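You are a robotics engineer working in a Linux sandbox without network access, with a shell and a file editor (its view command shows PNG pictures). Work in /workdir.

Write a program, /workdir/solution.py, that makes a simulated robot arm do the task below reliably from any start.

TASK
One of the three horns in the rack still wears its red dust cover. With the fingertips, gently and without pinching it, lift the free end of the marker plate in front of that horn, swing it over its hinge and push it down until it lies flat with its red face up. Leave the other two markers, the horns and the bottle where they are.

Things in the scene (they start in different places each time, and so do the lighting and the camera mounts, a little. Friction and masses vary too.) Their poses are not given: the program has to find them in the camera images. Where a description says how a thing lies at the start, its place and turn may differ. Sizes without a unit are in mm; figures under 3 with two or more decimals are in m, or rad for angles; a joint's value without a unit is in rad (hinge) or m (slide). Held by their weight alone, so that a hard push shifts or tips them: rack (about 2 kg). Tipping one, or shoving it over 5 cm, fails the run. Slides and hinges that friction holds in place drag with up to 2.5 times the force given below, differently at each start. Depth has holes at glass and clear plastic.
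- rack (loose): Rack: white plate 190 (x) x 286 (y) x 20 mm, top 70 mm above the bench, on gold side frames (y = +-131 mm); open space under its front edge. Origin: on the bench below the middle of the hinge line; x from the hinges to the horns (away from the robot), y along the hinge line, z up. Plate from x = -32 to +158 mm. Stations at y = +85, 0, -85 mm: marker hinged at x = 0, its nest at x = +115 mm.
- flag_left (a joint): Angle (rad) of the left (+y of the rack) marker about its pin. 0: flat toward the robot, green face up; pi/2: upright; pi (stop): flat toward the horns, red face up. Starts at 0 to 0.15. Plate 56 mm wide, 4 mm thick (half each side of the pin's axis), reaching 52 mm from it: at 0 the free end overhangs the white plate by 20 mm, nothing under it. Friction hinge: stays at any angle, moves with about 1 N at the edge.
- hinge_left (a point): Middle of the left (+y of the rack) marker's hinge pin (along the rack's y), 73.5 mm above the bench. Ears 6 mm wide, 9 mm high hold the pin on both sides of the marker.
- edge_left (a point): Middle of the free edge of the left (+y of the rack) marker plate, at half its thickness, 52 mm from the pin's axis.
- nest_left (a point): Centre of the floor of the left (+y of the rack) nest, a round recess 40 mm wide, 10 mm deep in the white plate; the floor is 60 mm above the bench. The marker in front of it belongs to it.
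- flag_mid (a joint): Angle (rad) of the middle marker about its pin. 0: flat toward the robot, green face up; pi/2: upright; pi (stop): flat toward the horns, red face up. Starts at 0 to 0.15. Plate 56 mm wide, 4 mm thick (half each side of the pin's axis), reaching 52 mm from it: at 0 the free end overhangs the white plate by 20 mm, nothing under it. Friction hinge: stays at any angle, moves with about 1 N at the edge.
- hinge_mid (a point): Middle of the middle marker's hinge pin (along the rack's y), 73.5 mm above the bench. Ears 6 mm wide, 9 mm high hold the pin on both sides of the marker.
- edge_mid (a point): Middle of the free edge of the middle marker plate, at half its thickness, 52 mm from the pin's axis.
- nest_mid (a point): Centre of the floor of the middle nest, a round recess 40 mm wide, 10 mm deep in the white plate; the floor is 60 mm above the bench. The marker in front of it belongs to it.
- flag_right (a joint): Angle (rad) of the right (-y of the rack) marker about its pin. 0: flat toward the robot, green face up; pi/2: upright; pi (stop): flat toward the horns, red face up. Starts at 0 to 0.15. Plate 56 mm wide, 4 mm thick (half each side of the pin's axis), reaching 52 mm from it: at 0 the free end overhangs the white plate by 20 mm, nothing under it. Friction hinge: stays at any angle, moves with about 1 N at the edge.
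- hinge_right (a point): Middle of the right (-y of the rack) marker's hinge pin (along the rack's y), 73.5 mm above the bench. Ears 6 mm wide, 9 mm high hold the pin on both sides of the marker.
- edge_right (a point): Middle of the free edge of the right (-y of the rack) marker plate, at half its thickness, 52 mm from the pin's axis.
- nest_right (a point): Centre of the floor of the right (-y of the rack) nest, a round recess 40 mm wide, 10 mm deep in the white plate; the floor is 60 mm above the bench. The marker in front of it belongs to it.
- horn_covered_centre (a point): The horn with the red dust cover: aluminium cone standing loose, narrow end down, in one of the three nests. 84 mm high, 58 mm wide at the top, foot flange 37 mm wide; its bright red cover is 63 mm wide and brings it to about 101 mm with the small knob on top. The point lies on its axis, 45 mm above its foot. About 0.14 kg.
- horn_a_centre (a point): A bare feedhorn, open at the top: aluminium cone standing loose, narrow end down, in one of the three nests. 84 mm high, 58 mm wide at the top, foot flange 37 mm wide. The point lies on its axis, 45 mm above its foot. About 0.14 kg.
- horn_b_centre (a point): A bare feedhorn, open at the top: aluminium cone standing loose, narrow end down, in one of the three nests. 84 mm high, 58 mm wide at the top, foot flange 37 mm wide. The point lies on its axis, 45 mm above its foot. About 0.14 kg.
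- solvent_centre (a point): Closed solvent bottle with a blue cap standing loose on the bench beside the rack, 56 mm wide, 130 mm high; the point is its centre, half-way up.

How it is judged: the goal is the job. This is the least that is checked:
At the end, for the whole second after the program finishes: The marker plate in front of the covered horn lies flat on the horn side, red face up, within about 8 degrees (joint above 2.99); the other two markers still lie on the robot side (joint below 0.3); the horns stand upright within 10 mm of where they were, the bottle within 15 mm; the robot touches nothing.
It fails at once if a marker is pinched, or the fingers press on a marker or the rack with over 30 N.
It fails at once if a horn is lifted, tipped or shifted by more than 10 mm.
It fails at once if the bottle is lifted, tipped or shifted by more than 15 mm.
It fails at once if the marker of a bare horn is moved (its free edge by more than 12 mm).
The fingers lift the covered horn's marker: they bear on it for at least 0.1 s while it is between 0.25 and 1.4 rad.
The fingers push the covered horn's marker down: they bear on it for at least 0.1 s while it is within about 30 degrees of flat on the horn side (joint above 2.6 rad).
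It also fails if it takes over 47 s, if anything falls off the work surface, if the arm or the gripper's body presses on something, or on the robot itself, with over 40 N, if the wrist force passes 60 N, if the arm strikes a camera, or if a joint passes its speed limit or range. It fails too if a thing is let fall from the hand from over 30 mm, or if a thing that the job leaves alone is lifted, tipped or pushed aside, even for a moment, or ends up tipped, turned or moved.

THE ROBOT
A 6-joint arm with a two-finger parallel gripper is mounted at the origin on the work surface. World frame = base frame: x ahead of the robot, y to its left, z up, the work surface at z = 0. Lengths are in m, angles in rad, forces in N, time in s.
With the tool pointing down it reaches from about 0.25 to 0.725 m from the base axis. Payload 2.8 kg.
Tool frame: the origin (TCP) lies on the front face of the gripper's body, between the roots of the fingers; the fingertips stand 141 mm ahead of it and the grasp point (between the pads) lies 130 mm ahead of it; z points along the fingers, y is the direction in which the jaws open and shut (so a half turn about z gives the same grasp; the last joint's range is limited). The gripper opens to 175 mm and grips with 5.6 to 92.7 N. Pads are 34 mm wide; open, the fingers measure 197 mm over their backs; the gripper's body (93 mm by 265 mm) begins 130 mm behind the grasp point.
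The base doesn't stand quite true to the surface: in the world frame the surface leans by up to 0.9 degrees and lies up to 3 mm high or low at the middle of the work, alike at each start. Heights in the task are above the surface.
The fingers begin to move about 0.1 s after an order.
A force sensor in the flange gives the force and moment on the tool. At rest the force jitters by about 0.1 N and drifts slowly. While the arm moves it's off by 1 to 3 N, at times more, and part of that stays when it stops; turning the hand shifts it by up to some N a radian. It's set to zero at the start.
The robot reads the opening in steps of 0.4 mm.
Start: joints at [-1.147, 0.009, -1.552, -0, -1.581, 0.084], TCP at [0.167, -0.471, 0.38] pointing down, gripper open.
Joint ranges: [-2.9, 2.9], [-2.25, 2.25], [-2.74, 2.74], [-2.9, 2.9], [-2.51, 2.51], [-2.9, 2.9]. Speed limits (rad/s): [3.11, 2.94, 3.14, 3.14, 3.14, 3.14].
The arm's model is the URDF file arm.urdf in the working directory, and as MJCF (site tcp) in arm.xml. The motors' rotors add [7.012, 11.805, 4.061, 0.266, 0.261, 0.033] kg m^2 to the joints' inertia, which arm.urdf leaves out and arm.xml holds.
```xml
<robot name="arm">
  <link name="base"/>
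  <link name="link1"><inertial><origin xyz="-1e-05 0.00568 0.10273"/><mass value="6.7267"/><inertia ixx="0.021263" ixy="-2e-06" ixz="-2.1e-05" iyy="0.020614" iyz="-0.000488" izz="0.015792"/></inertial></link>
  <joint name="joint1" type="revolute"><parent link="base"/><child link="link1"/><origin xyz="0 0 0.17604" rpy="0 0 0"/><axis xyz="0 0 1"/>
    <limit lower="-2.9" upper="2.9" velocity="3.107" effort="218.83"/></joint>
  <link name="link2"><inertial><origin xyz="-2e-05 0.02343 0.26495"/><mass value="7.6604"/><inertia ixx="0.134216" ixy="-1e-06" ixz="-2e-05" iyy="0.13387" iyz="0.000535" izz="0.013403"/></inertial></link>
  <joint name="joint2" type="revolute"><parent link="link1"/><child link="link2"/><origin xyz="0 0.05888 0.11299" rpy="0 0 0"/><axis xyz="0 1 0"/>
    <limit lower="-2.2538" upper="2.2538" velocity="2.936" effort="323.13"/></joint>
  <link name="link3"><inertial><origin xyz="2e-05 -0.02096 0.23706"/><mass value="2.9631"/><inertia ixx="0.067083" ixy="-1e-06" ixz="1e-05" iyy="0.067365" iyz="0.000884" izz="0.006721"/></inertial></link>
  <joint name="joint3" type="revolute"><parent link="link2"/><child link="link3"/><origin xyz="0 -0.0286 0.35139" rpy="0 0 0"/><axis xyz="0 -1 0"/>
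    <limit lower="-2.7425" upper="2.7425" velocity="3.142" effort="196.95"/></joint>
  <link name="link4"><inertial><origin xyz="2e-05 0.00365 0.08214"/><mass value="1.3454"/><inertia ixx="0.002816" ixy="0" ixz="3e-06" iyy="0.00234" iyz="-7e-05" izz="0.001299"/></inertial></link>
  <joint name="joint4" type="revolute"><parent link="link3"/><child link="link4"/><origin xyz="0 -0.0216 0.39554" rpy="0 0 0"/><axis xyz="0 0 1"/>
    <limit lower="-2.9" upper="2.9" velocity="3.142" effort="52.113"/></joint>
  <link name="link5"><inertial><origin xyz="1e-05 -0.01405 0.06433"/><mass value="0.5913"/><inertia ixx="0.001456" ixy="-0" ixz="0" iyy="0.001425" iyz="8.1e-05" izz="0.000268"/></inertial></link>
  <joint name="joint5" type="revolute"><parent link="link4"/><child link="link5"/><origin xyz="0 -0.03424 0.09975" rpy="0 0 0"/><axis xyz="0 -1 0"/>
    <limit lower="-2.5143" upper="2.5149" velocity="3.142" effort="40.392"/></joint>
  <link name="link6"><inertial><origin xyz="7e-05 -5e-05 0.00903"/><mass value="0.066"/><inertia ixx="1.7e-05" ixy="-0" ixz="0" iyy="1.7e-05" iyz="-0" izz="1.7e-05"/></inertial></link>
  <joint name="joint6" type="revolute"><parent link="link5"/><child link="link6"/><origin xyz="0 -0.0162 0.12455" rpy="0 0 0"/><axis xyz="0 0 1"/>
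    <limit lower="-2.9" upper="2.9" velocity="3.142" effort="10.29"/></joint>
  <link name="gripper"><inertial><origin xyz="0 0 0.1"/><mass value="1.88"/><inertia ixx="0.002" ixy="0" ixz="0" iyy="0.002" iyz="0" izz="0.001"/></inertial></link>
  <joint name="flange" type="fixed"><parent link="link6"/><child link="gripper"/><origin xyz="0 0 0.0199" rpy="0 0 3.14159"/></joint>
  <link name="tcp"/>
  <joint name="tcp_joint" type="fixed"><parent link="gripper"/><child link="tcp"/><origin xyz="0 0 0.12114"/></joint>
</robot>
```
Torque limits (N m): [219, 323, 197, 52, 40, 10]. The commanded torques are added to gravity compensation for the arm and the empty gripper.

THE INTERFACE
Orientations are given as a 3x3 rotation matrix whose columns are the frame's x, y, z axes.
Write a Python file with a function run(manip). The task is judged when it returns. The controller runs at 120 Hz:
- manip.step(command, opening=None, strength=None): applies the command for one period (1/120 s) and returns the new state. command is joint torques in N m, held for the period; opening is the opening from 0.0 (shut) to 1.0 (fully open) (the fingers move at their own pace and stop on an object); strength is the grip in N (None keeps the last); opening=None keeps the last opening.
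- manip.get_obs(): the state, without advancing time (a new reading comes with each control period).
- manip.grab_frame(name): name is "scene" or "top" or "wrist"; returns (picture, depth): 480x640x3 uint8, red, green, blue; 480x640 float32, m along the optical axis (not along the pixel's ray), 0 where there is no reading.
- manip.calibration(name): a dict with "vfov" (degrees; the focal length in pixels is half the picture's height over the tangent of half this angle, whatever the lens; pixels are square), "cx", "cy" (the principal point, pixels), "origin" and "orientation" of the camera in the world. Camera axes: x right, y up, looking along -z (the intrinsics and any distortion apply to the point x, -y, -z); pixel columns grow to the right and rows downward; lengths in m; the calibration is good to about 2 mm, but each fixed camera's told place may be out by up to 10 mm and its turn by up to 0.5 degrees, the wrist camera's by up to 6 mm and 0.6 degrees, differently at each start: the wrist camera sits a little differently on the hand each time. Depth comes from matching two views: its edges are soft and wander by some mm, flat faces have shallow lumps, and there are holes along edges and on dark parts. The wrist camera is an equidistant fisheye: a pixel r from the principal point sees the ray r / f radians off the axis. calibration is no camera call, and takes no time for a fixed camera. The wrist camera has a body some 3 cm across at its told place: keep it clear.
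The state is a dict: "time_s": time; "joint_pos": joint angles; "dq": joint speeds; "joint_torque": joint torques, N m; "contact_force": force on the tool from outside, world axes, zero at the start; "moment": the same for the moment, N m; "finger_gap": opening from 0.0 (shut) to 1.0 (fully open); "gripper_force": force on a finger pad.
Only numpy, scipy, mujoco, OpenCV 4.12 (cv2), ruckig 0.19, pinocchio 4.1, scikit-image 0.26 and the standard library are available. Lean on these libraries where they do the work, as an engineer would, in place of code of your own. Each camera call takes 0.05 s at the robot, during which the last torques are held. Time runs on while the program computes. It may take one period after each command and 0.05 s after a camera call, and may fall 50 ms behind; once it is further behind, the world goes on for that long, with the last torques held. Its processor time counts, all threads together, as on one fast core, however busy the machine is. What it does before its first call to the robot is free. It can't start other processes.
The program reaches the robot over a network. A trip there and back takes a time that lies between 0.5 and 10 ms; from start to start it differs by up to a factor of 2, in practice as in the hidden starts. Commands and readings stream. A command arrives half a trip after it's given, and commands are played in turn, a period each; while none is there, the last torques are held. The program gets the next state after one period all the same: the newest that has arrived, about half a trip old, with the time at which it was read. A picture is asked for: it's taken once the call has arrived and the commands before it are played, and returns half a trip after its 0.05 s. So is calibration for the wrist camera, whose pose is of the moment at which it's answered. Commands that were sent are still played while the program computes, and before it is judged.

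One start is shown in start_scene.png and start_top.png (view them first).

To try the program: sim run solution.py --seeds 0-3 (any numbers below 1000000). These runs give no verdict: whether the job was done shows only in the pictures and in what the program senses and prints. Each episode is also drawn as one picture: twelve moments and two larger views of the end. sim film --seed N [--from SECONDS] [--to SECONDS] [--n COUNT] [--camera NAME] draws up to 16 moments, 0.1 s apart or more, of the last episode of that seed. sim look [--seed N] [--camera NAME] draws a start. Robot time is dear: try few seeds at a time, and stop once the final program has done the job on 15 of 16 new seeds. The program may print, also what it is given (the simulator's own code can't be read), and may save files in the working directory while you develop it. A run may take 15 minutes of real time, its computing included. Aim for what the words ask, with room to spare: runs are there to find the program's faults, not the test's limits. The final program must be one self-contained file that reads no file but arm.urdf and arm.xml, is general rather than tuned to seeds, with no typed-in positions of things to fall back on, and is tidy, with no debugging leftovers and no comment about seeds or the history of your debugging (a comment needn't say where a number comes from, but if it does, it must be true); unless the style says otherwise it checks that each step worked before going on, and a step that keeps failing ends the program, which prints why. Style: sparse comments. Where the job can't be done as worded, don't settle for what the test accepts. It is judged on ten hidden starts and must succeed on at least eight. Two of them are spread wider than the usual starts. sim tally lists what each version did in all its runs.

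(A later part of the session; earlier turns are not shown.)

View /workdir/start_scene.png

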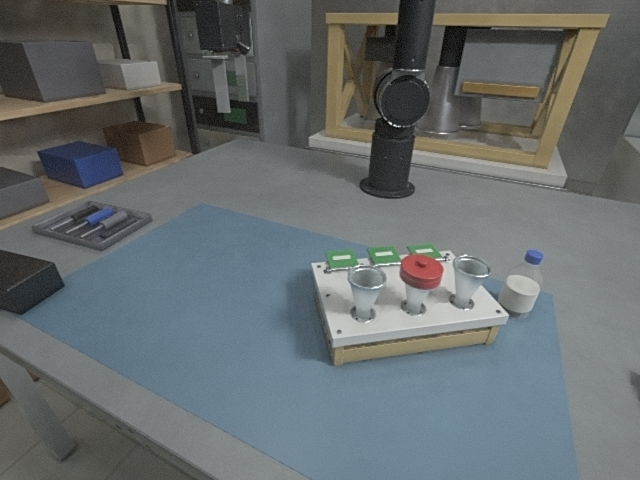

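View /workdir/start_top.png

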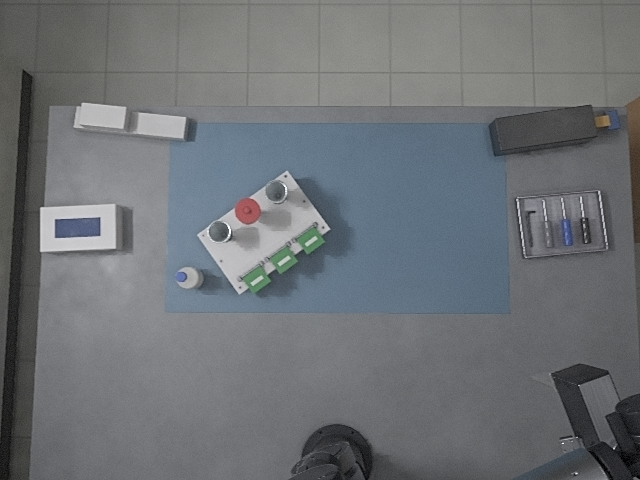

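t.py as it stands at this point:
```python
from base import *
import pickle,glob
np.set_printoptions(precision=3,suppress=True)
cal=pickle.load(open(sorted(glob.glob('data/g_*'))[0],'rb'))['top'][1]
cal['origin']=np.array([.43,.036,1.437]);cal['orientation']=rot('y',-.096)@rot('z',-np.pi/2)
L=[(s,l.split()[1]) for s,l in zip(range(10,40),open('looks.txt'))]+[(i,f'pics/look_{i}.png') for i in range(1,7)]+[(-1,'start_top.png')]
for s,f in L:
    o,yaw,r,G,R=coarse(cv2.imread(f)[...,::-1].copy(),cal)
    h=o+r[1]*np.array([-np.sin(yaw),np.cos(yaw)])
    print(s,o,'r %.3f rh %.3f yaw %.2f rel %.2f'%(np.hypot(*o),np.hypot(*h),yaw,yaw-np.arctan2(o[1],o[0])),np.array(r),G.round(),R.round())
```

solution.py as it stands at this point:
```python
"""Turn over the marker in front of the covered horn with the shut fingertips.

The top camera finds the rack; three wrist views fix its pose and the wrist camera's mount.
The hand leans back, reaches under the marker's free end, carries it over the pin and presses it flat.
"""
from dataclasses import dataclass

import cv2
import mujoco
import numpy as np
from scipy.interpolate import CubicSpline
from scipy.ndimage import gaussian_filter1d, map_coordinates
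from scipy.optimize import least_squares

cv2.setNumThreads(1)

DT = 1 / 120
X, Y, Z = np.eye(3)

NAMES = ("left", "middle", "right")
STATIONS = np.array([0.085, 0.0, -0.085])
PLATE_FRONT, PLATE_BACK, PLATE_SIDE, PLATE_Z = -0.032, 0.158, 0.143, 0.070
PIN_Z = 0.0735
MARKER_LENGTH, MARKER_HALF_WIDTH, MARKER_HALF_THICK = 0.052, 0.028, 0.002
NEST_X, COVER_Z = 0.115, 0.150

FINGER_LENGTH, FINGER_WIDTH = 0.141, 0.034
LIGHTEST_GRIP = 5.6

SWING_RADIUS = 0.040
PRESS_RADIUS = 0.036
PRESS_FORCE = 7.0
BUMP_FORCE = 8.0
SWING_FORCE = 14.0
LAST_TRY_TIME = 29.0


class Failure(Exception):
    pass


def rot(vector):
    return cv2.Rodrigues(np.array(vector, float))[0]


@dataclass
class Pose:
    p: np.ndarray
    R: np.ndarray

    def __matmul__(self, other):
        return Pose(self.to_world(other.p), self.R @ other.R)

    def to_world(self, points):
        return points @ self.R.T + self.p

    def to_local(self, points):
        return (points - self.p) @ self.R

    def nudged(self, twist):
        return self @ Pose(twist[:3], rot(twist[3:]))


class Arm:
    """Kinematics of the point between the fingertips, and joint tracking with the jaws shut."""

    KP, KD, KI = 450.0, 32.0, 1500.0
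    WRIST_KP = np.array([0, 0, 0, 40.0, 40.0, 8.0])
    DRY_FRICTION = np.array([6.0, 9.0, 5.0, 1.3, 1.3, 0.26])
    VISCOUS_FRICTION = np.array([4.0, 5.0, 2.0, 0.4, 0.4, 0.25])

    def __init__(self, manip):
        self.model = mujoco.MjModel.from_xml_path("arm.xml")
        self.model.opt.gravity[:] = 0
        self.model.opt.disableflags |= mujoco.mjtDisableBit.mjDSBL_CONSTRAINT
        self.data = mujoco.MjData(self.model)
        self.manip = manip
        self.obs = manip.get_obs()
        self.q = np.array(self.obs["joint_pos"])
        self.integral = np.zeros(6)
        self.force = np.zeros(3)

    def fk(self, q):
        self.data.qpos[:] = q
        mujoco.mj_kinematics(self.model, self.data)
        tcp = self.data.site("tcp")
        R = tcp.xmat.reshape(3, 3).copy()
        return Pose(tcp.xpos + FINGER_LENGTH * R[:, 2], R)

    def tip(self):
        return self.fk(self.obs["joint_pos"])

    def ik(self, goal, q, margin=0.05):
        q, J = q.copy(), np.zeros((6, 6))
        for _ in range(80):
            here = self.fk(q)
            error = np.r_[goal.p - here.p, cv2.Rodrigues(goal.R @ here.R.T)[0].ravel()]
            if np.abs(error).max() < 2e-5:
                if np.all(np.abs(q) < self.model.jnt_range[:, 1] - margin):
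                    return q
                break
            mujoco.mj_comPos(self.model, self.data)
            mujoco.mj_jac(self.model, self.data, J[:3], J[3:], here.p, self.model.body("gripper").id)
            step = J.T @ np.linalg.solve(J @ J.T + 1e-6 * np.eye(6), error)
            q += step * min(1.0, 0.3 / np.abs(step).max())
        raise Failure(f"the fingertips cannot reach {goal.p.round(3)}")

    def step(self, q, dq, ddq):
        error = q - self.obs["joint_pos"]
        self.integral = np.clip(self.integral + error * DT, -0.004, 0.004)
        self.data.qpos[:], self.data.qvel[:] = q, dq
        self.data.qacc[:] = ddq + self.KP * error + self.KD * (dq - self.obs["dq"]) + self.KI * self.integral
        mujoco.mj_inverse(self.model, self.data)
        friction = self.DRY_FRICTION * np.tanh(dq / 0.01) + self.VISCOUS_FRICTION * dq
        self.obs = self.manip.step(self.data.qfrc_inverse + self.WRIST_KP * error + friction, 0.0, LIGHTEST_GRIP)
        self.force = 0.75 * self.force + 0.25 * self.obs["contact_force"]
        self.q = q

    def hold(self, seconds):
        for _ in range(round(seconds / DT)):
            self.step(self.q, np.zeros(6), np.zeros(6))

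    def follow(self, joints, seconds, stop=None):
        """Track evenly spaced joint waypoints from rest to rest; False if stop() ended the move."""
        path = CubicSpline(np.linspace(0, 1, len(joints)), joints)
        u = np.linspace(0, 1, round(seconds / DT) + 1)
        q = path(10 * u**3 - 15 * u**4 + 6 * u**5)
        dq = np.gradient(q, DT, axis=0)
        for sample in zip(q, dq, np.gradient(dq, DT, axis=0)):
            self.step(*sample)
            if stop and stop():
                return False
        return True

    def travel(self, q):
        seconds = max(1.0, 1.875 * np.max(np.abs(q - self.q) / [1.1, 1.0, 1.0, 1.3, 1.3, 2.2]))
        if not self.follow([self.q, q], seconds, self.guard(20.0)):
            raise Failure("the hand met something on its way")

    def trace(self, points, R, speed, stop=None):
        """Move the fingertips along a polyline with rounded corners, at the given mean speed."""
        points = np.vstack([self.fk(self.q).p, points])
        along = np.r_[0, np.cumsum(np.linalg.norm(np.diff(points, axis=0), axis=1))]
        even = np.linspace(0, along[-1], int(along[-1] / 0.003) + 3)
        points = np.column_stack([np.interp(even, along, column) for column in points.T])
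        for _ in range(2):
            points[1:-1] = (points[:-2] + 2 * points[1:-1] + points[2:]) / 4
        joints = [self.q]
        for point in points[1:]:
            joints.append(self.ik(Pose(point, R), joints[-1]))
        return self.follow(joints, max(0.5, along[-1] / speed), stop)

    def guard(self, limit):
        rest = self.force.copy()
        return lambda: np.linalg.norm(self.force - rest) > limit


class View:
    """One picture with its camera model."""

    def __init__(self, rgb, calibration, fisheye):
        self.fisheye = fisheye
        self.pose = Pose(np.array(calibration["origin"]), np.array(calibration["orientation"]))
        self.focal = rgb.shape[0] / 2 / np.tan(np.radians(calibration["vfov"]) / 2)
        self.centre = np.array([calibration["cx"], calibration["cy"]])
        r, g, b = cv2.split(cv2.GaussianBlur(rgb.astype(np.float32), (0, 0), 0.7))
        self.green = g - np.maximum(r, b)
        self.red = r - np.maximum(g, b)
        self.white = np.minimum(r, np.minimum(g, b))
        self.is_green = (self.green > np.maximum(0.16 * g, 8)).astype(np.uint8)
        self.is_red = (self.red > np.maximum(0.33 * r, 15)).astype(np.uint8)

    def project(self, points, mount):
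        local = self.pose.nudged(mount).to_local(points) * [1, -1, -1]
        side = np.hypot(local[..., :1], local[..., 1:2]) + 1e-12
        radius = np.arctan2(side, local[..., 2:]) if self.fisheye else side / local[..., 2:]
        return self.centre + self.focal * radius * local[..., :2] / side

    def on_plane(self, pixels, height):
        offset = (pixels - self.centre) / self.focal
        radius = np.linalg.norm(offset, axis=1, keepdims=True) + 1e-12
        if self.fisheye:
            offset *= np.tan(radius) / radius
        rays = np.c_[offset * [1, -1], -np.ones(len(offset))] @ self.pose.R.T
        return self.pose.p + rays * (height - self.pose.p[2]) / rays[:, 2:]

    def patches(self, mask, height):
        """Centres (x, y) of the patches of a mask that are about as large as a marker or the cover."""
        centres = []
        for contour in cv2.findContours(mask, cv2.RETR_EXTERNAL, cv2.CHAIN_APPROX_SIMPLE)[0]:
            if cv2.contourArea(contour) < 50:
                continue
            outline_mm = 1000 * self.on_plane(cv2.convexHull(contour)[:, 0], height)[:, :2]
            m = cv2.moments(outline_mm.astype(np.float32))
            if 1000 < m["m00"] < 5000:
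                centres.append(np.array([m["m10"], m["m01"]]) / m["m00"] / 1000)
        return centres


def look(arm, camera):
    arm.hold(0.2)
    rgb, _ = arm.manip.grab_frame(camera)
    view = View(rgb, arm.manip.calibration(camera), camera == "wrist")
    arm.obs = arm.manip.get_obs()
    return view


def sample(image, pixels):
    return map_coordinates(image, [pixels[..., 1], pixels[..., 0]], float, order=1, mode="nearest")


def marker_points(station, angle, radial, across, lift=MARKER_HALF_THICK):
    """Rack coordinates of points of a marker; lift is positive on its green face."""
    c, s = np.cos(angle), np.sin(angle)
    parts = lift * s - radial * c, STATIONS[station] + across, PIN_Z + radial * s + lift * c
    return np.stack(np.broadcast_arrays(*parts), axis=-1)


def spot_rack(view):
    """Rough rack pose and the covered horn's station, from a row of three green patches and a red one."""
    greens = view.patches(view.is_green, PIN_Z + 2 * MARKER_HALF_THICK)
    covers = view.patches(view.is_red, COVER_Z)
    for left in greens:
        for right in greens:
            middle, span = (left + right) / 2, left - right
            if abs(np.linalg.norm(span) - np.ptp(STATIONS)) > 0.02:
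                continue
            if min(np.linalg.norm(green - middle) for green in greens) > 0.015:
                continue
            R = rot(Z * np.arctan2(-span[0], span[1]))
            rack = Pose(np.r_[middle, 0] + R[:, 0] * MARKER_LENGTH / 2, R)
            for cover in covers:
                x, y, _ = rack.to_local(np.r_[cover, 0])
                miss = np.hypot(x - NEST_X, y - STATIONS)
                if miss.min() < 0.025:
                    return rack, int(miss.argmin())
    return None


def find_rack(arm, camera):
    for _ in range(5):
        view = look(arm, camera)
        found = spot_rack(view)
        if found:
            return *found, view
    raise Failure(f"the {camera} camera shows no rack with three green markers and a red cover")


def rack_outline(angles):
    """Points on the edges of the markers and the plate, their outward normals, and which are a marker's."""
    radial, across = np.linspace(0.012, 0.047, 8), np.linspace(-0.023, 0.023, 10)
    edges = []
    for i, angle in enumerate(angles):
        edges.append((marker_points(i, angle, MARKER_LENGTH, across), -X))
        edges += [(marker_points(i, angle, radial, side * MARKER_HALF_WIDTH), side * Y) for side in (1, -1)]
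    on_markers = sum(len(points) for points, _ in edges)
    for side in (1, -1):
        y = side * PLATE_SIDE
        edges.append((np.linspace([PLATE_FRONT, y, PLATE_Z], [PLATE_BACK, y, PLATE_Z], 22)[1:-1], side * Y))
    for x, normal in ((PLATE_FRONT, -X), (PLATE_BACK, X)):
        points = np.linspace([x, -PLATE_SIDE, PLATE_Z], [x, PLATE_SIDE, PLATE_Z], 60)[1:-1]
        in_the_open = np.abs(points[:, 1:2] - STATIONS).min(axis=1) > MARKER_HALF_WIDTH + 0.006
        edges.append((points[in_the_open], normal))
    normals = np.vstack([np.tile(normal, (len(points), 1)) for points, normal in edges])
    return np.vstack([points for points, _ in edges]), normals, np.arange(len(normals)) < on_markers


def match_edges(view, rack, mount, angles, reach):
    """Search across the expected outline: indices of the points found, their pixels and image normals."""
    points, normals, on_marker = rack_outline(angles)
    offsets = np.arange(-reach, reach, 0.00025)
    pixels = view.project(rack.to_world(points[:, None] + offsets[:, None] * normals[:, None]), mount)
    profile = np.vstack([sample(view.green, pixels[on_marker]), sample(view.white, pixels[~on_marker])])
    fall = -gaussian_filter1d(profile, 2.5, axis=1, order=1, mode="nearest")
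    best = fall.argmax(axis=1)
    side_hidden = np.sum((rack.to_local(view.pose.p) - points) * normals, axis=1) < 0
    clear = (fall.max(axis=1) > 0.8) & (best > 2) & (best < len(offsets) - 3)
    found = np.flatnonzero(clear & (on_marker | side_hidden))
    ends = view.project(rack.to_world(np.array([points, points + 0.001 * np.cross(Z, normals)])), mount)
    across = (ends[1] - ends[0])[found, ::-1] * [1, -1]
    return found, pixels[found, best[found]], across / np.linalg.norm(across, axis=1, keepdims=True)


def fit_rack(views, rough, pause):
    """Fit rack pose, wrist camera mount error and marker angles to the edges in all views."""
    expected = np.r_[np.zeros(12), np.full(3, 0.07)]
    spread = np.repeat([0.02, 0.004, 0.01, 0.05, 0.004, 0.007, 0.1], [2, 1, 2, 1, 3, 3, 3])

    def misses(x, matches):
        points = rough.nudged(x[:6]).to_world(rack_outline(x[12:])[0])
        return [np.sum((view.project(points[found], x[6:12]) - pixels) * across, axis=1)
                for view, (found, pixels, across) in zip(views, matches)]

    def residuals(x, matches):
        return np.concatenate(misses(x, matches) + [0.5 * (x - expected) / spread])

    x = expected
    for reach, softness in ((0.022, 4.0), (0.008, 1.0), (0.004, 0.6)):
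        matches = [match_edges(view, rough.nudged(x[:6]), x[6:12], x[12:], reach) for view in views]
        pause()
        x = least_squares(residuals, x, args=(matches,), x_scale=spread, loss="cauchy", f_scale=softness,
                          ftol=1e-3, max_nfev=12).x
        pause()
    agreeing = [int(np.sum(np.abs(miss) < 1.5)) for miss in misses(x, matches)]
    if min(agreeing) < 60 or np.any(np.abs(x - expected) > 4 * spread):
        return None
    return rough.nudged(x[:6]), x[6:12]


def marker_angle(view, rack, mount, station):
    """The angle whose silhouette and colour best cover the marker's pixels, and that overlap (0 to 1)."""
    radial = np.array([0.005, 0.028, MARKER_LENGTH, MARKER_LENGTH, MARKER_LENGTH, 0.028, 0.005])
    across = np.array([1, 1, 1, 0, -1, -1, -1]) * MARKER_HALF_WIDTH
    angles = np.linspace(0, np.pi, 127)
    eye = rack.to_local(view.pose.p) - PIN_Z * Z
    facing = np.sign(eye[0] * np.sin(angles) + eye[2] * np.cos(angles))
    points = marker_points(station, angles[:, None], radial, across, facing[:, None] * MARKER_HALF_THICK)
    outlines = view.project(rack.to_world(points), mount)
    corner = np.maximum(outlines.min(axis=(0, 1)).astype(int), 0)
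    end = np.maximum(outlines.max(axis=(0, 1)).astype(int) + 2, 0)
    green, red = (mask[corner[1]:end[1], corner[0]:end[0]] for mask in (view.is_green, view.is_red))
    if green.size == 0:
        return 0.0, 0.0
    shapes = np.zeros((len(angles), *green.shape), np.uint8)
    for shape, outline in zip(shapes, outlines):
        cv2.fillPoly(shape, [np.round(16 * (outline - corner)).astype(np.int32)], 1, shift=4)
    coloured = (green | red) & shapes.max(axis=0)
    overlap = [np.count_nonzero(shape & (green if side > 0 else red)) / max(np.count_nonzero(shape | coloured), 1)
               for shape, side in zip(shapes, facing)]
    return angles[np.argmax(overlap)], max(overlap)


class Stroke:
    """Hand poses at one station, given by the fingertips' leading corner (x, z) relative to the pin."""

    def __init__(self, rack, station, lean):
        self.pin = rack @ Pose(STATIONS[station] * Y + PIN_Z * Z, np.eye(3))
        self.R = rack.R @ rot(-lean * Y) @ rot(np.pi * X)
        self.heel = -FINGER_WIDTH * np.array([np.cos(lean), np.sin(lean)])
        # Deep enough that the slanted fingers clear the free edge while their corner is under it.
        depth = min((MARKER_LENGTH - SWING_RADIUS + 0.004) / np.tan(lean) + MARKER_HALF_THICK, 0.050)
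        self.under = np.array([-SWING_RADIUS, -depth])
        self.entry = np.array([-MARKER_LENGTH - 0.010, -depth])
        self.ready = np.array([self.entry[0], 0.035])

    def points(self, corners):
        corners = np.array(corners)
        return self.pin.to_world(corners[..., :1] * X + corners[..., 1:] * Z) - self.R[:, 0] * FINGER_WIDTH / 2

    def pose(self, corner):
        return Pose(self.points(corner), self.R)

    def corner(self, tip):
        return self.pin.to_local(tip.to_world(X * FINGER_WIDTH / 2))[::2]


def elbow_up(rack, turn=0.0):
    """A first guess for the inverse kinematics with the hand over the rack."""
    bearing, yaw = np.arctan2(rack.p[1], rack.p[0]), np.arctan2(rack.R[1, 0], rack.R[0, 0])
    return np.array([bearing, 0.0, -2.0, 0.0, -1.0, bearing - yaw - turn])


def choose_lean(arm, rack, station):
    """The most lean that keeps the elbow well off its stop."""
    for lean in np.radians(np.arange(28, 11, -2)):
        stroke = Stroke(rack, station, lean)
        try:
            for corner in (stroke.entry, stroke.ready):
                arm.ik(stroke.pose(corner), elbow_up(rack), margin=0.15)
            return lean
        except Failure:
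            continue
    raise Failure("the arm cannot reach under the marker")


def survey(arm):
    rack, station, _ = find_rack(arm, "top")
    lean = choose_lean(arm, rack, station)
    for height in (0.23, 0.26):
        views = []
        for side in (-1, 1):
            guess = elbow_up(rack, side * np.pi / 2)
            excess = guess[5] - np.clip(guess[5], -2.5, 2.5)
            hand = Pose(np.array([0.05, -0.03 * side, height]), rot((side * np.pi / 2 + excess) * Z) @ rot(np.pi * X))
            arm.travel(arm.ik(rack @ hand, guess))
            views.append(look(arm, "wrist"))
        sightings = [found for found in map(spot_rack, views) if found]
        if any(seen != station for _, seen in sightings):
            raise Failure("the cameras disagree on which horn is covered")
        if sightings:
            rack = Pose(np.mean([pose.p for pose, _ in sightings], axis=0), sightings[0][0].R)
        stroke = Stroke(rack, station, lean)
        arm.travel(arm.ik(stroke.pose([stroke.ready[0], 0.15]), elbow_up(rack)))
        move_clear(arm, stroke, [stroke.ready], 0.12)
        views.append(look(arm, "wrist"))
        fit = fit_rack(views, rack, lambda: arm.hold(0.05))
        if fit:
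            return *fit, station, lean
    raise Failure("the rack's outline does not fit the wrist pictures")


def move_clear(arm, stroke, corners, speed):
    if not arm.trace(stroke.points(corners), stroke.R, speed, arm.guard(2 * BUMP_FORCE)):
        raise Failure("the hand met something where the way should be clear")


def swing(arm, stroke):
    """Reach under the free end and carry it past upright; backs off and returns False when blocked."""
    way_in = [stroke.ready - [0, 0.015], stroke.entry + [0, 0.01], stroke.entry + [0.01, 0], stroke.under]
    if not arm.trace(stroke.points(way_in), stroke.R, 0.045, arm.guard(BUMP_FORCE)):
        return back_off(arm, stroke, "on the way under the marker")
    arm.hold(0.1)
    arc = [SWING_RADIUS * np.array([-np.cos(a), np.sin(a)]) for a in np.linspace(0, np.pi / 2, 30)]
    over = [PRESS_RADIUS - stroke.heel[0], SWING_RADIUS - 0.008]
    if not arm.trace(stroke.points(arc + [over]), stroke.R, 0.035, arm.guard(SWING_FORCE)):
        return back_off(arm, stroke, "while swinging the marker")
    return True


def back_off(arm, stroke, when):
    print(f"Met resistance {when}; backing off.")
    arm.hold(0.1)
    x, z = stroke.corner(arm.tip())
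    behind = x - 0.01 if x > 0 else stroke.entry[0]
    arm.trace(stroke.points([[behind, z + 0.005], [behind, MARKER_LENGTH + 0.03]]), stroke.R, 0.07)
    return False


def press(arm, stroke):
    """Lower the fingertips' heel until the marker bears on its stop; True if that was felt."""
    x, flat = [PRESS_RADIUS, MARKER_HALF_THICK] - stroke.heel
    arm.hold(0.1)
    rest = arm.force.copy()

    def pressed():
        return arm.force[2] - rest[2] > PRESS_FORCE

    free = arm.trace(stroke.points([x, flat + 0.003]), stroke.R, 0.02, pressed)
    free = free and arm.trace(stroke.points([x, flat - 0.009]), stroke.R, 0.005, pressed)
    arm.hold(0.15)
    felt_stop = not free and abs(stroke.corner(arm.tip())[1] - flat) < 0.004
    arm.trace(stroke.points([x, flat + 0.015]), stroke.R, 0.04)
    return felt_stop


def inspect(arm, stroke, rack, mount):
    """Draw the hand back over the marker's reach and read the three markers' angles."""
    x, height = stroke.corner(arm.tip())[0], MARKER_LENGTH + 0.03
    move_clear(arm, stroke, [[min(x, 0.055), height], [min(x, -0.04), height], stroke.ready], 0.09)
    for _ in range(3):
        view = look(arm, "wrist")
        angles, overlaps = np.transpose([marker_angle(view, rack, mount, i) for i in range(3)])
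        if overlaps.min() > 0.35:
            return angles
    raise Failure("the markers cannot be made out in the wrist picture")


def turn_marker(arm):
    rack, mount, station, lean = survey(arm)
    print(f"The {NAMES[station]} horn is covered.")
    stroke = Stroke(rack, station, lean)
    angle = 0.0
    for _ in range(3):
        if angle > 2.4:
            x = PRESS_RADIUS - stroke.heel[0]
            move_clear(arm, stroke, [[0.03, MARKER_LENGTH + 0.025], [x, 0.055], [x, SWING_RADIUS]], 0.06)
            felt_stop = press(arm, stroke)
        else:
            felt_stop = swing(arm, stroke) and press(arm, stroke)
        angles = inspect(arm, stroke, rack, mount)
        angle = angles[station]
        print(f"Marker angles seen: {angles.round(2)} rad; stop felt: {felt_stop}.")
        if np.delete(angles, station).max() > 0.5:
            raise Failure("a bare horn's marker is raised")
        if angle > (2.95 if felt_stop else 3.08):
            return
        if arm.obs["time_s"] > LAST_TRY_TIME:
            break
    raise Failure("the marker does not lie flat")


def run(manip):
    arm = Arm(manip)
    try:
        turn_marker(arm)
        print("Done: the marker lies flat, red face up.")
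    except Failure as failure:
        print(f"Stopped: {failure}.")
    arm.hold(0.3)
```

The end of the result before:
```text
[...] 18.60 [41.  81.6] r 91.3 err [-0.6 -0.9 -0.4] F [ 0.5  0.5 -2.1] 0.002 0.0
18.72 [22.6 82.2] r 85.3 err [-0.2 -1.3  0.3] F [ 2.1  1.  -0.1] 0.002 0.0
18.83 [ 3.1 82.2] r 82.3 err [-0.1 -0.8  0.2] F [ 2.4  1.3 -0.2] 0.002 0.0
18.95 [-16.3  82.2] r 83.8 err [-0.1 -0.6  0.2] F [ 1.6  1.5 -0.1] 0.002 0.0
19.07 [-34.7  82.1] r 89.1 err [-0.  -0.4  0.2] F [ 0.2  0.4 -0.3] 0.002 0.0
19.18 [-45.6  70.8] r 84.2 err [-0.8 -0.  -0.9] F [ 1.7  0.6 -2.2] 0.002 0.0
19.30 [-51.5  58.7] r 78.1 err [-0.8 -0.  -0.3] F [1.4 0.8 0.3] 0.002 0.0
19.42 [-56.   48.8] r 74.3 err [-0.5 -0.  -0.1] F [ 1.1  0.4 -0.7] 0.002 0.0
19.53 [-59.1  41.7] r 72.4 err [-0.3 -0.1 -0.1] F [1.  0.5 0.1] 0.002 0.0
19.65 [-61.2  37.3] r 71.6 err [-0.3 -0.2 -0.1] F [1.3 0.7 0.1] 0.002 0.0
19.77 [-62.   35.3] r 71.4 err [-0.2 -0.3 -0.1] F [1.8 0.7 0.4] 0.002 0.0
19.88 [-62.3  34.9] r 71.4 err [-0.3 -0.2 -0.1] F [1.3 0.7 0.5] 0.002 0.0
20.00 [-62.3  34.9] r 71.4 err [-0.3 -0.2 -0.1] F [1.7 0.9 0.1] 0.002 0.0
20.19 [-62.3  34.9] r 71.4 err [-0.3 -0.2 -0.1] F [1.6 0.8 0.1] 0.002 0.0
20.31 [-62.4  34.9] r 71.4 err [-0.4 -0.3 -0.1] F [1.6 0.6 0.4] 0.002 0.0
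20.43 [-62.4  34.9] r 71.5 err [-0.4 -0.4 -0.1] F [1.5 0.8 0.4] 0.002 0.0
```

```bash
cd /workdir; sim film --seed 2 --from 10 --to 20 --n 16 --camera wrist; cp $(ls -t pics/* | head -1) m.png
```

View /workdir/m.png

View /workdir/pics/film_7_2.png

```text
picture: /workdir/pics/part_0_2.png
```

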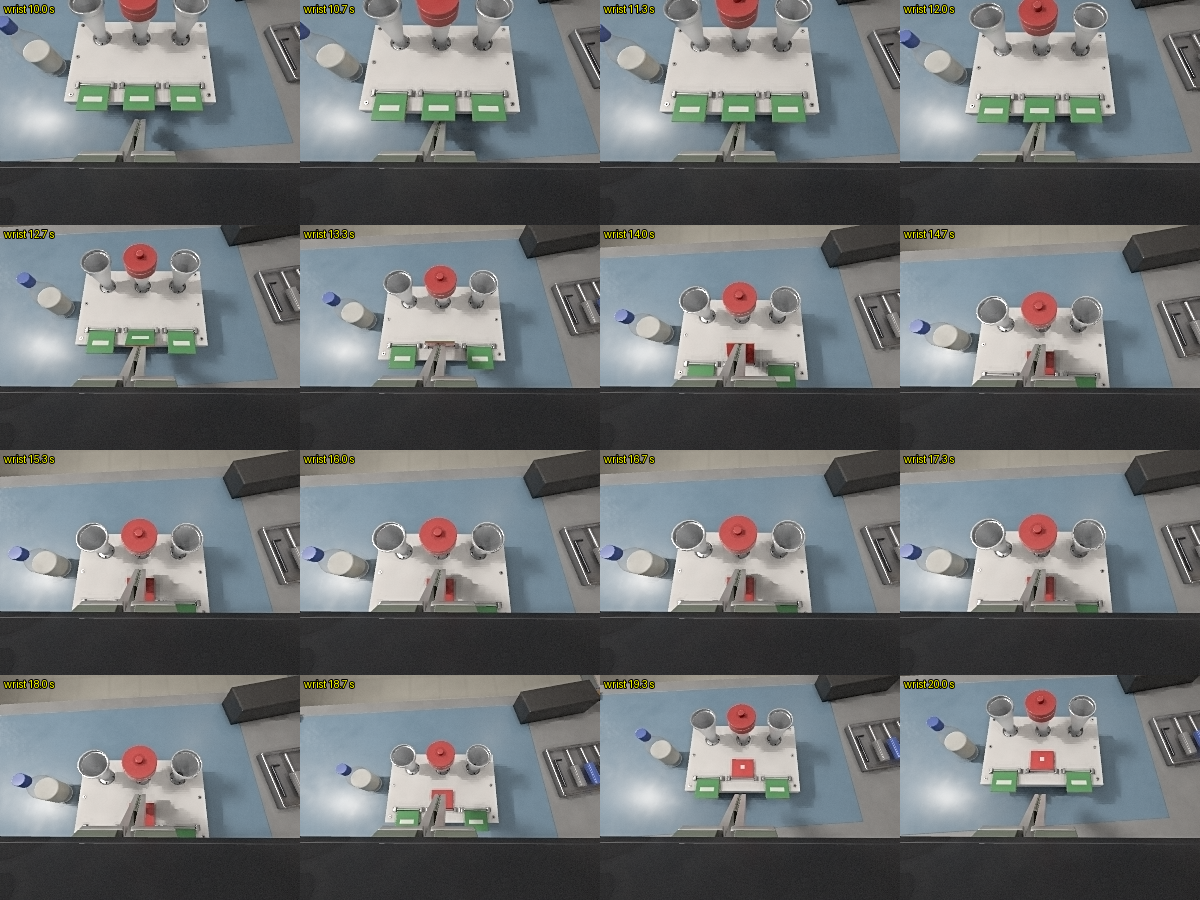

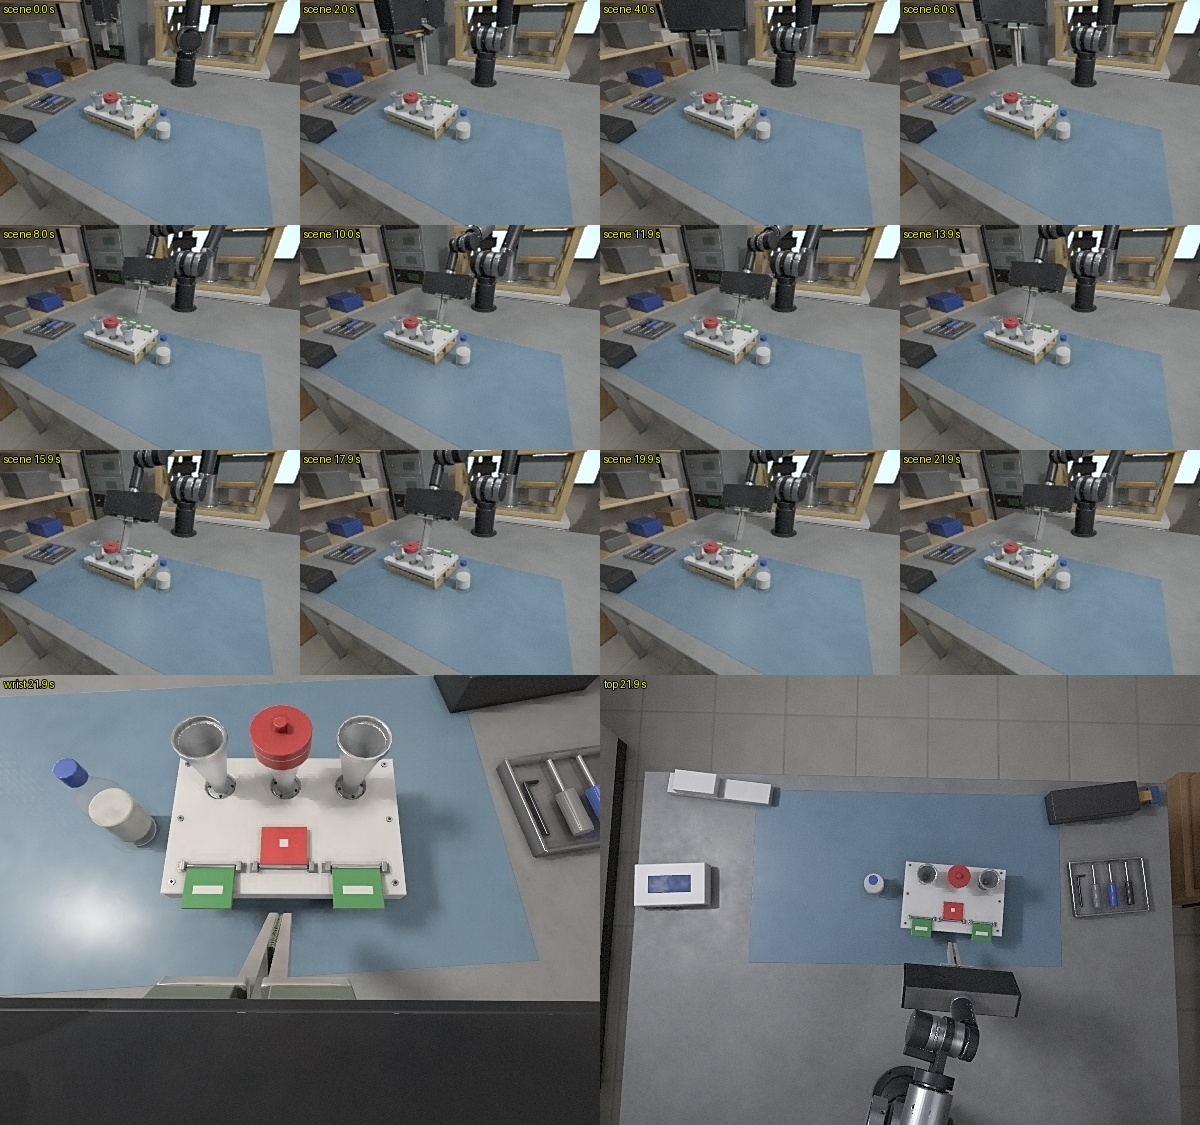

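```bash
cd /workdir; python - <<'E'
s=open('solution.py').read()
a=s.index('def press(');b=s.index('def inspect(')
s=s[:a]+'''def press(arm, stroke, unloaded):
    """Lower the fingertips' heel until the marker bears on its stop; True if that was felt."""
    x, flat = [PRESS_RADIUS, MARKER_HALF_THICK] - stroke.heel

    def lower(height, speed, limit):
        return arm.trace(stroke.points([x, flat + height]), stroke.R, speed,
                         lambda: arm.force[2] - unloaded[2] > limit)

    free = lower(0.002, 0.015, BUMP_FORCE) and lower(-0.007, 0.0035, PRESS_FORCE)
    arm.hold(0.15)
    felt_stop = not free and abs(stroke.corner(arm.tip())[1] - flat) < 0.003
    arm.trace(stroke.points([x, flat + 0.015]), stroke.R, 0.04)
    return felt_stop


'''+s[b:]
s=s.replace("PRESS_FORCE = 7.0","PRESS_FORCE = 6.0").replace("press(arm, stroke)","press(arm, stroke, unloaded)")
s=s.replace("        if angle > 2.4:","        unloaded = arm.force.copy()\n        if angle > 2.4:")
s=s.replace("        self.ready = np.array([self.entry[0], 0.035])\n","        self.ready = np.array([self.entry[0], 0.035])\n        self.high = np.array([self.entry[0], 0.130])\n")
s=s.replace("stroke.pose([stroke.ready[0], 0.15])","stroke.pose(stroke.high)")
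s=s.replace("            return *fit, station, lean\n","            return *fit, station, lean\n        move_clear(arm, stroke, [stroke.high], 0.12)\n")
a=s.index('def find_rack(');b=s.index('def rack_outline(')
s=s[:a]+'''def find_rack(arm):
    for camera in ("top", "top", "top", "scene", "scene"):
        found = spot_rack(look(arm, camera))
        if found:
            return found
    raise Failure("no camera shows a rack with three green markers and a red cover")


'''+s[b:]
s=s.replace('rack, station, _ = find_rack(arm, "top")','rack, station = find_rack(arm)')
open('solution.py','w').write(s)
E
cat > t4.py <<'E'
from solution import *
import solution as S, pickle,glob,itertools
np.set_printoptions(precision=2,suppress=True,linewidth=170)
cal=pickle.load(open(sorted(glob.glob('data/g_*'))[0],'rb'))['top'][1]
cal['origin']=np.array([.43,.036,1.437]);cal['orientation']=rot(Y*-.096)@rot(Z*-np.pi/2)
fs=[l.split()[1] for l in open('looks.txt')]+[f'pics/look_{i}.png' for i in range(1,7)]+['start_top.png']
for g in ([1,1,1],[.5,.5,.5],[1.5,1.5,1.5],[1.12,1,.88],[.88,1,1.12],[1,1.1,1],[1,.9,1]):
    print(g,[f for f in fs if not spot_rack(View(np.clip(cv2.imread(f)[...,::-1]*g,0,255).astype(np.uint8),cal,False))])
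for f in sorted(glob.glob('data/g_*')):
    d=pickle.load(open(f,'rb'));print([(lambda s:s and (s[0].p,s[1]))(spot_rack(View(d[c][0][0],d[c][1],False))) for c in('top','scene')])
class M:
    def get_obs(s): return dict(joint_pos=np.array([-1.147, 0.009, -1.552, -0, -1.581, 0.084]),time_s=0)
class K(Arm):
    def step(s,q,dq,ddq):
        s.q=q;s.obs=dict(joint_pos=q,time_s=s.obs['time_s']+DT);s.Q.append(q);s.V.append(dq)
    def travel(s,q):
        s.low=min(s.low,min(s.fk(s.q+u*(q-s.q)).p[2] for u in np.linspace(0,1,20)));Arm.travel(s,q)
S.look=lambda *a:None;S.print=lambda *a:None
for x,y,yaw in itertools.product([.40,.44,.55,.64,.68],[-.22,0,.22],[-.9,0,.9]):
  for st in (0,2):
    rack=Pose(np.array([x,y,0]),rot(Z*yaw));S.spot_rack=lambda v:(rack,st);S.fit_rack=lambda *a:(rack,0);S.marker_angle=lambda v,r,m,i:(np.pi*(i==st),1)
    a=K(M());a.Q=[];a.V=[];a.low=9
    try:
        turn_marker(a);Q=np.array(a.Q);print(x,y,yaw,st,'lean %.0f'%np.degrees(choose_lean(a,rack,st)),'t %.1f low %.3f q5 %.2f'%(a.obs['time_s'],a.low,Q[:,4].max()),'v %.2f'%np.abs(a.V).max(),np.abs(Q).max(0))
    except Failure as e: print(x,y,yaw,st,'FAIL',e)
E
python t4.py
```

```text
[1, 1, 1] []
[0.5, 0.5, 0.5] []
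[1.5, 1.5, 1.5] []
[1.12, 1, 0.88] ['/workdir/pics/look_13.png']
[0.88, 1, 1.12] ['/workdir/pics/look_8.png', '/workdir/pics/look_11.png', '/workdir/pics/look_12.png', '/workdir/pics/look_13.png', '/workdir/pics/look_14.png', '/workdir/pics/look_15.png', '/workdir/pics/look_17.png', '/workdir/pics/look_18.png', '/workdir/pics/look_19.png', '/workdir/pics/look_21.png', '/workdir/pics/look_22.png', '/workdir/pics/look_23.png', '/workdir/pics/look_24.png', '/workdir/pics/look_25.png', '/workdir/pics/look_26.png', '/workdir/pics/look_28.png', '/workdir/pics/look_32.png', '/workdir/pics/look_33.png', '/workdir/pics/look_34.png', '/workdir/pics/look_36.png', '/workdir/pics/look_37.png', 'pics/look_6.png', 'start_top.png']
[1, 1.1, 1] []
[1, 0.9, 1] ['/workdir/pics/look_8.png', '/workdir/pics/look_11.png', '/workdir/pics/look_12.png', '/workdir/pics/look_13.png', '/workdir/pics/look_14.png', '/workdir/pics/look_15.png', '/workdir/pics/look_17.png', '/workdir/pics/look_18.png', '/workdir/pics/look_19.png', '/workdir/pics/look_21.png', '/workdir/pics/look_22.png', '/workdir/pics/look_23.png', '/workdir/pics/look_24.png', '/workdir/pics/look_25.png', '/workdir/pics/look_26.png', '/workdir/pics/look_28.png', '/workdir/pics/look_32.png', '/workdir/pics/look_33.png', '/workdir/pics/look_34.png', '/workdir/pics/look_36.png', '/workdir/pics/look_37.png', 'pics/look_6.png', 'start_top.png']
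[(array([0.61, 0.02, 0.  ]), 0), (array([0.63, 0.02, 0.  ]), 0)]
[(array([0.49, 0.01, 0.  ]), 2), (array([0.49, 0.03, 0.  ]), 2)]
[(array([ 0.52, -0.12,  0.  ]), 1), (array([ 0.51, -0.11,  0.  ]), 1)]
[(array([ 0.55, -0.  ,  0.  ]), 1), (array([ 0.53, -0.01,  0.  ]), 1)]
0.4 -0.22 -0.9 0 lean 28 t 20.2 low 0.196 q5 -0.84 v 2.20 [1.15 0.59 2.49 0.56 1.58 2.07]
0.4 -0.22 -0.9 2 lean 14 t 21.2 low 0.199 q5 -0.99 v 2.21 [1.15 0.74 2.54 0.14 1.58 2.07]
0.4 -0.22 0 0 lean 16 t 21.0 low 0.199 q5 -0.98 v 2.20 [1.15 0.79 2.55 0.13 1.58 2.  ]
0.4 -0.22 0 2 lean 28 t 19.0 low 0.196 q5 -0.88 v 2.20 [1.15 0.48 2.31 0.52 1.58 2.  ]
0.4 -0.22 0.9 0 lean 28 t 18.7 low 0.195 q5 -1.30 v 2.20 [1.15 0.32 2.17 0.51 1.65 2.33]
0.4 -0.22 0.9 2 lean 28 t 18.5 low 0.195 q5 -1.28 v 2.20 [1.15 0.36 1.74 0.51 1.6  2.33]
0.4 0 -0.9 0 lean 28 t 20.6 low 0.195 q5 -1.07 v 2.20 [1.15 0.27 2.24 0.55 1.58 2.52]
0.4 0 -0.9 2 FAIL the arm cannot reach under the marker
0.4 0 0 0 lean 12 t 22.2 low 0.200 q5 -1.04 v 2.20 [1.15 0.78 2.55 0.11 1.58 1.73]
0.4 0 0 2 lean 12 t 21.6 low 0.200 q5 -1.04 v 2.20 [1.15 0.78 2.54 0.04 1.58 1.73]
0.4 0 0.9 0 lean 16 t 21.7 low 0.199 q5 -1.14 v 2.20 [1.15 0.85 2.58 0.27 1.61 2.33]
0.4 0 0.9 2 lean 28 t 20.1 low 0.195 q5 -1.08 v 2.20 [1.15 0.27 2.13 0.55 1.58 2.33]
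0.4 0.22 -0.9 0 lean 28 t 20.7 low 0.196 q5 -1.26 v 2.20 [1.15 0.36 1.79 0.51 1.58 2.49]
0.4 0.22 -0.9 2 lean 28 t 20.8 low 0.195 q5 -1.29 v 2.20 [1.25 0.32 2.27 0.49 1.65 2.49]
0.4 0.22 0 0 lean 28 t 21.5 low 0.196 q5 -0.88 v 2.20 [1.27 0.48 2.41 0.58 1.58 2.16]
0.4 0.22 0 2 lean 14 t 22.6 low 0.199 q5 -1.01 v 2.20 [1.15 0.74 2.54 0.18 1.58 2.16]
0.4 0.22 0.9 0 lean 16 t 22.7 low 0.199 q5 -0.96 v 2.20 [1.15 0.79 2.56 0.07 1.58 1.9 ]
0.4 0.22 0.9 2 lean 28 t 20.8 low 0.196 q5 -0.84 v 2.20 [1.15 0.59 2.39 0.49 1.58 1.9 ]
0.44 -0.22 -0.9 0 lean 28 t 20.2 low 0.196 q5 -0.83 v 2.20 [1.15 0.45 2.39 0.58 1.58 2.09]
0.44 -0.22 -0.9 2 lean 20 t 20.8 low 0.198 q5 -0.89 v 2.20 [1.15 0.75 2.57 0.26 1.58 2.09]
0.44 -0.22 0 0 lean 22 t 20.5 low 0.197 q5 -0.86 v 2.20 [1.15 0.79 2.55 0.18 1.58 1.97]
0.44 -0.22 0 2 lean 28 t 19.1 low 0.196 q5 -0.85 v 2.20 [1.15 0.42 2.26 0.51 1.58 1.97]
0.44 -0.22 0.9 0 lean 28 t 18.7 low 0.196 q5 -1.25 v 2.20 [1.15 0.23 2.1  0.52 1.61 2.34]
0.44 -0.22 0.9 2 lean 28 t 18.6 low 0.195 q5 -1.28 v 2.20 [1.15 0.41 1.64 0.51 1.59 2.34]
0.44 0 -0.9 0 lean 28 t 20.6 low 0.195 q5 -1.05 v 2.20 [1.15 0.17 2.15 0.56 1.58 2.51]
0.44 0 -0.9 2 lean 22 t 21.2 low 0.197 q5 -1.08 v 2.20 [1.15 0.73 2.58 0.42 1.58 2.51]
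0.44 0 0 0 lean 16 t 21.9 low 0.199 q5 -0.93 v 2.20 [1.15 0.73 2.54 0.15 1.58 1.72]
0.44 0 0 2 lean 18 t 21.5 low 0.198 q5 -0.90 v 2.20 [1.15 0.78 2.56 0.07 1.58 1.72]
0.44 0 0.9 0 lean 28 t 20.2 low 0.196 q5 -1.06 v 2.20 [1.15 0.75 2.51 0.52 1.58 2.34]
0.44 0 0.9 2 lean 28 t 20.0 low 0.195 q5 -1.06 v 2.20 [1.15 0.17 2.04 0.55 1.58 2.34]
0.44 0.22 -0.9 0 lean 28 t 20.6 low 0.196 q5 -1.25 v 2.20 [1.15 0.41 1.7  0.51 1.58 2.5 ]
0.44 0.22 -0.9 2 lean 28 t 20.8 low 0.195 q5 -1.25 v 2.20 [1.16 0.23 2.2  0.51 1.6  2.5 ]
0.44 0.22 0 0 lean 28 t 21.4 low 0.196 q5 -0.84 v 2.20 [1.16 0.42 2.37 0.58 1.58 2.12]
0.44 0.22 0 2 lean 20 t 22.0 low 0.198 q5 -0.89 v 2.21 [1.15 0.74 2.56 0.27 1.58 2.12]
0.44 0.22 0.9 0 lean 22 t 22.0 low 0.197 q5 -0.85 v 2.20 [1.15 0.79 2.56 0.16 1.58 1.94]
0.44 0.22 0.9 2 lean 28 t 20.7 low 0.196 q5 -0.84 v 2.20 [1.15 0.45 2.28 0.5  1.58 1.94]
0.55 -0.22 -0.9 0 lean 28 t 20.2 low 0.196 q5 -0.82 v 2.20 [1.15 0.46 2.08 0.59 1.64 2.16]
0.55 -0.22 -0.9 2 lean 28 t 20.2 low 0.196 q5 -0.73 v 2.20 [1.15 0.52 2.43 0.51 1.64 2.16]
0.55 -0.22 0 0 lean 28 t 20.1 low 0.196 q5 -0.65 v 2.20 [1.15 0.55 2.39 0.23 1.64 1.9 ]
0.55 -0.22 0 2 lean 28 t 19.6 low 0.196 q5 -0.76 v 2.20 [1.15 0.45 2.08 0.46 1.64 1.9 ]
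0.55 -0.22 0.9 0 lean 28 t 18.8 low 0.196 q5 -1.18 v 2.20 [1.15 0.41 1.88 0.53 1.62 2.37]
0.55 -0.22 0.9 2 lean 28 t 18.7 low 0.195 q5 -1.29 v 2.20 [1.15 0.6  1.55 0.51 1.62 2.37]
0.55 0 -0.9 0 lean 28 t 20.5 low 0.195 q5 -1.03 v 2.20 [1.15 0.31 1.88 0.57 1.6  2.51]
0.55 0 -0.9 2 lean 28 t 20.4 low 0.196 q5 -0.95 v 2.20 [1.15 0.41 2.36 0.58 1.6  2.51]
0.55 0 0 0 lean 28 t 20.5 low 0.196 q5 -0.64 v 2.20 [1.15 0.62 2.49 0.31 1.59 1.69]
0.55 0 0 2 lean 28 t 20.5 low 0.196 q5 -0.63 v 2.20 [1.15 0.62 2.45 0.11 1.59 1.69]
0.55 0 0.9 0 lean 28 t 20.2 low 0.196 q5 -0.96 v 2.20 [1.15 0.41 2.25 0.55 1.6  2.37]
0.55 0 0.9 2 lean 28 t 19.7 low 0.195 q5 -1.06 v 2.20 [1.15 0.31 1.77 0.55 1.6  2.37]
0.55 0.22 -0.9 0 lean 28 t 20.5 low 0.196 q5 -1.25 v 2.20 [1.15 0.6  1.55 0.52 1.62 2.5 ]
0.55 0.22 -0.9 2 lean 28 t 20.6 low 0.196 q5 -1.16 v 2.20 [1.15 0.41 1.98 0.54 1.62 2.5 ]
0.55 0.22 0 0 lean 28 t 21.1 low 0.196 q5 -0.74 v 2.20 [1.15 0.45 2.18 0.56 1.64 2.03]
0.55 0.22 0 2 lean 28 t 21.2 low 0.196 q5 -0.66 v 2.20 [1.15 0.55 2.45 0.4  1.64 2.03]
0.55 0.22 0.9 0 lean 28 t 21.3 low 0.196 q5 -0.73 v 2.20 [1.15 0.52 2.35 0.38 1.64 2.03]
0.55 0.22 0.9 2 lean 28 t 20.7 low 0.196 q5 -0.84 v 2.20 [1.15 0.46 1.98 0.51 1.64 2.03]
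0.64 -0.22 -0.9 0 lean 28 t 20.1 low 0.196 q5 -0.84 v 2.20 [1.15 0.79 1.81 0.56 1.77 2.19]
0.64 -0.22 -0.9 2 lean 28 t 20.5 low 0.196 q5 -0.71 v 2.20 [1.15 0.79 2.19 0.54 1.77 2.19]
0.64 -0.22 0 0 lean 28 t 20.7 low 0.196 q5 -0.60 v 2.20 [1.15 0.78 2.16 0.2  1.77 1.86]
0.64 -0.22 0 2 lean 28 t 20.2 low 0.196 q5 -0.72 v 2.20 [1.15 0.78 1.9  0.41 1.77 1.86]
0.64 -0.22 0.9 0 lean 28 t 19.3 low 0.196 q5 -1.17 v 2.20 [1.15 0.73 1.67 0.53 1.74 2.39]
0.64 -0.22 0.9 2 lean 28 t 18.8 low 0.195 q5 -1.34 v 2.20 [1.15 0.79 1.55 0.5  1.74 2.39]
0.64 0 -0.9 0 lean 28 t 20.4 low 0.196 q5 -1.05 v 2.20 [1.15 0.61 1.62 0.56 1.69 2.5 ]
0.64 0 -0.9 2 lean 28 t 20.3 low 0.196 q5 -0.93 v 2.20 [1.15 0.61 2.13 0.59 1.69 2.5 ]
0.64 0 0 0 lean 28 t 20.8 low 0.196 q5 -0.57 v 2.20 [1.15 0.6  2.25 0.27 1.69 1.67]
0.64 0 0 2 lean 28 t 20.8 low 0.196 q5 -0.57 v 2.20 [1.15 0.6  2.21 0.1  1.69 1.67]
0.64 0 0.9 0 lean 28 t 20.5 low 0.196 q5 -0.95 v 2.20 [1.15 0.61 2.02 0.55 1.69 2.38]
0.64 0 0.9 2 lean 28 t 19.6 low 0.196 q5 -1.08 v 2.20 [1.15 0.61 1.55 0.53 1.69 2.38]
0.64 0.22 -0.9 0 lean 28 t 20.4 low 0.195 q5 -1.30 v 2.20 [1.15 0.79 1.55 0.51 1.74 2.51]
0.64 0.22 -0.9 2 lean 28 t 20.5 low 0.196 q5 -1.14 v 2.20 [1.15 0.73 1.78 0.54 1.74 2.51]
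0.64 0.22 0 0 lean 28 t 21.1 low 0.196 q5 -0.70 v 2.20 [1.15 0.78 1.99 0.51 1.77 1.98]
0.64 0.22 0 2 lean 28 t 21.5 low 0.196 q5 -0.59 v 2.20 [1.15 0.78 2.22 0.36 1.77 1.98]
0.64 0.22 0.9 0 lean 28 t 21.7 low 0.196 q5 -0.73 v 2.20 [1.15 0.79 2.1  0.43 1.77 2.08]
0.64 0.22 0.9 2 lean 28 t 21.0 low 0.196 q5 -0.87 v 2.20 [1.15 0.79 1.71 0.5  1.77 2.08]
0.68 -0.22 -0.9 0 lean 28 t 21.1 low 0.196 q5 -0.87 v 2.20 [1.15 1.12 1.68 0.55 1.97 2.21]
0.68 -0.22 -0.9 2 lean 28 t 21.8 low 0.196 q5 -0.72 v 2.20 [1.15 1.12 2.08 0.54 1.97 2.21]
0.68 -0.22 0 0 lean 28 t 21.9 low 0.196 q5 -0.59 v 2.20 [1.15 1.08 2.06 0.18 1.95 1.85]
0.68 -0.22 0 2 lean 28 t 21.4 low 0.196 q5 -0.72 v 2.20 [1.15 1.08 1.81 0.38 1.95 1.85]
0.68 -0.22 0.9 0 lean 28 t 19.8 low 0.196 q5 -1.17 v 2.20 [1.15 0.95 1.57 0.53 1.86 2.4 ]
0.68 -0.22 0.9 2 lean 28 t 18.8 low 0.195 q5 -1.38 v 2.20 [1.15 0.95 1.55 0.5  1.86 2.4 ]
0.68 0 -0.9 0 lean 28 t 20.3 low 0.196 q5 -1.07 v 2.20 [1.15 0.79 1.55 0.55 1.77 2.5 ]
0.68 0 -0.9 2 lean 28 t 20.3 low 0.196 q5 -0.93 v 2.20 [1.15 0.79 2.02 0.59 1.77 2.5 ]
0.68 0 0 0 lean 28 t 21.1 low 0.196 q5 -0.56 v 2.20 [1.15 0.76 2.14 0.25 1.76 1.67]
0.68 0 0 2 lean 28 t 21.0 low 0.196 q5 -0.57 v 2.20 [1.15 0.76 2.11 0.09 1.76 1.67]
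0.68 0 0.9 0 lean 28 t 20.8 low 0.196 q5 -0.96 v 2.20 [1.15 0.79 1.91 0.55 1.77 2.39]
0.68 0 0.9 2 lean 28 t 19.8 low 0.196 q5 -1.10 v 2.20 [1.15 0.79 1.55 0.52 1.77 2.39]
0.68 0.22 -0.9 0 lean 28 t 20.4 low 0.195 q5 -1.33 v 2.20 [1.15 0.95 1.55 0.5  1.86 2.51]
0.68 0.22 -0.9 2 lean 28 t 20.5 low 0.196 q5 -1.14 v 2.20 [1.15 0.95 1.68 0.54 1.86 2.51]
0.68 0.22 0 0 lean 28 t 21.6 low 0.196 q5 -0.70 v 2.20 [1.15 1.08 1.89 0.49 1.95 1.95]
0.68 0.22 0 2 lean 28 t 22.0 low 0.196 q5 -0.58 v 2.20 [1.15 1.08 2.11 0.33 1.95 1.95]
0.68 0.22 0.9 0 lean 28 t 22.5 low 0.196 q5 -0.74 v 2.20 [1.15 1.12 1.98 0.44 1.97 2.1 ]
0.68 0.22 0.9 2 lean 28 t 21.7 low 0.196 q5 -0.90 v 2.20 [1.15 1.12 1.58 0.49 1.97 2.1 ]
```

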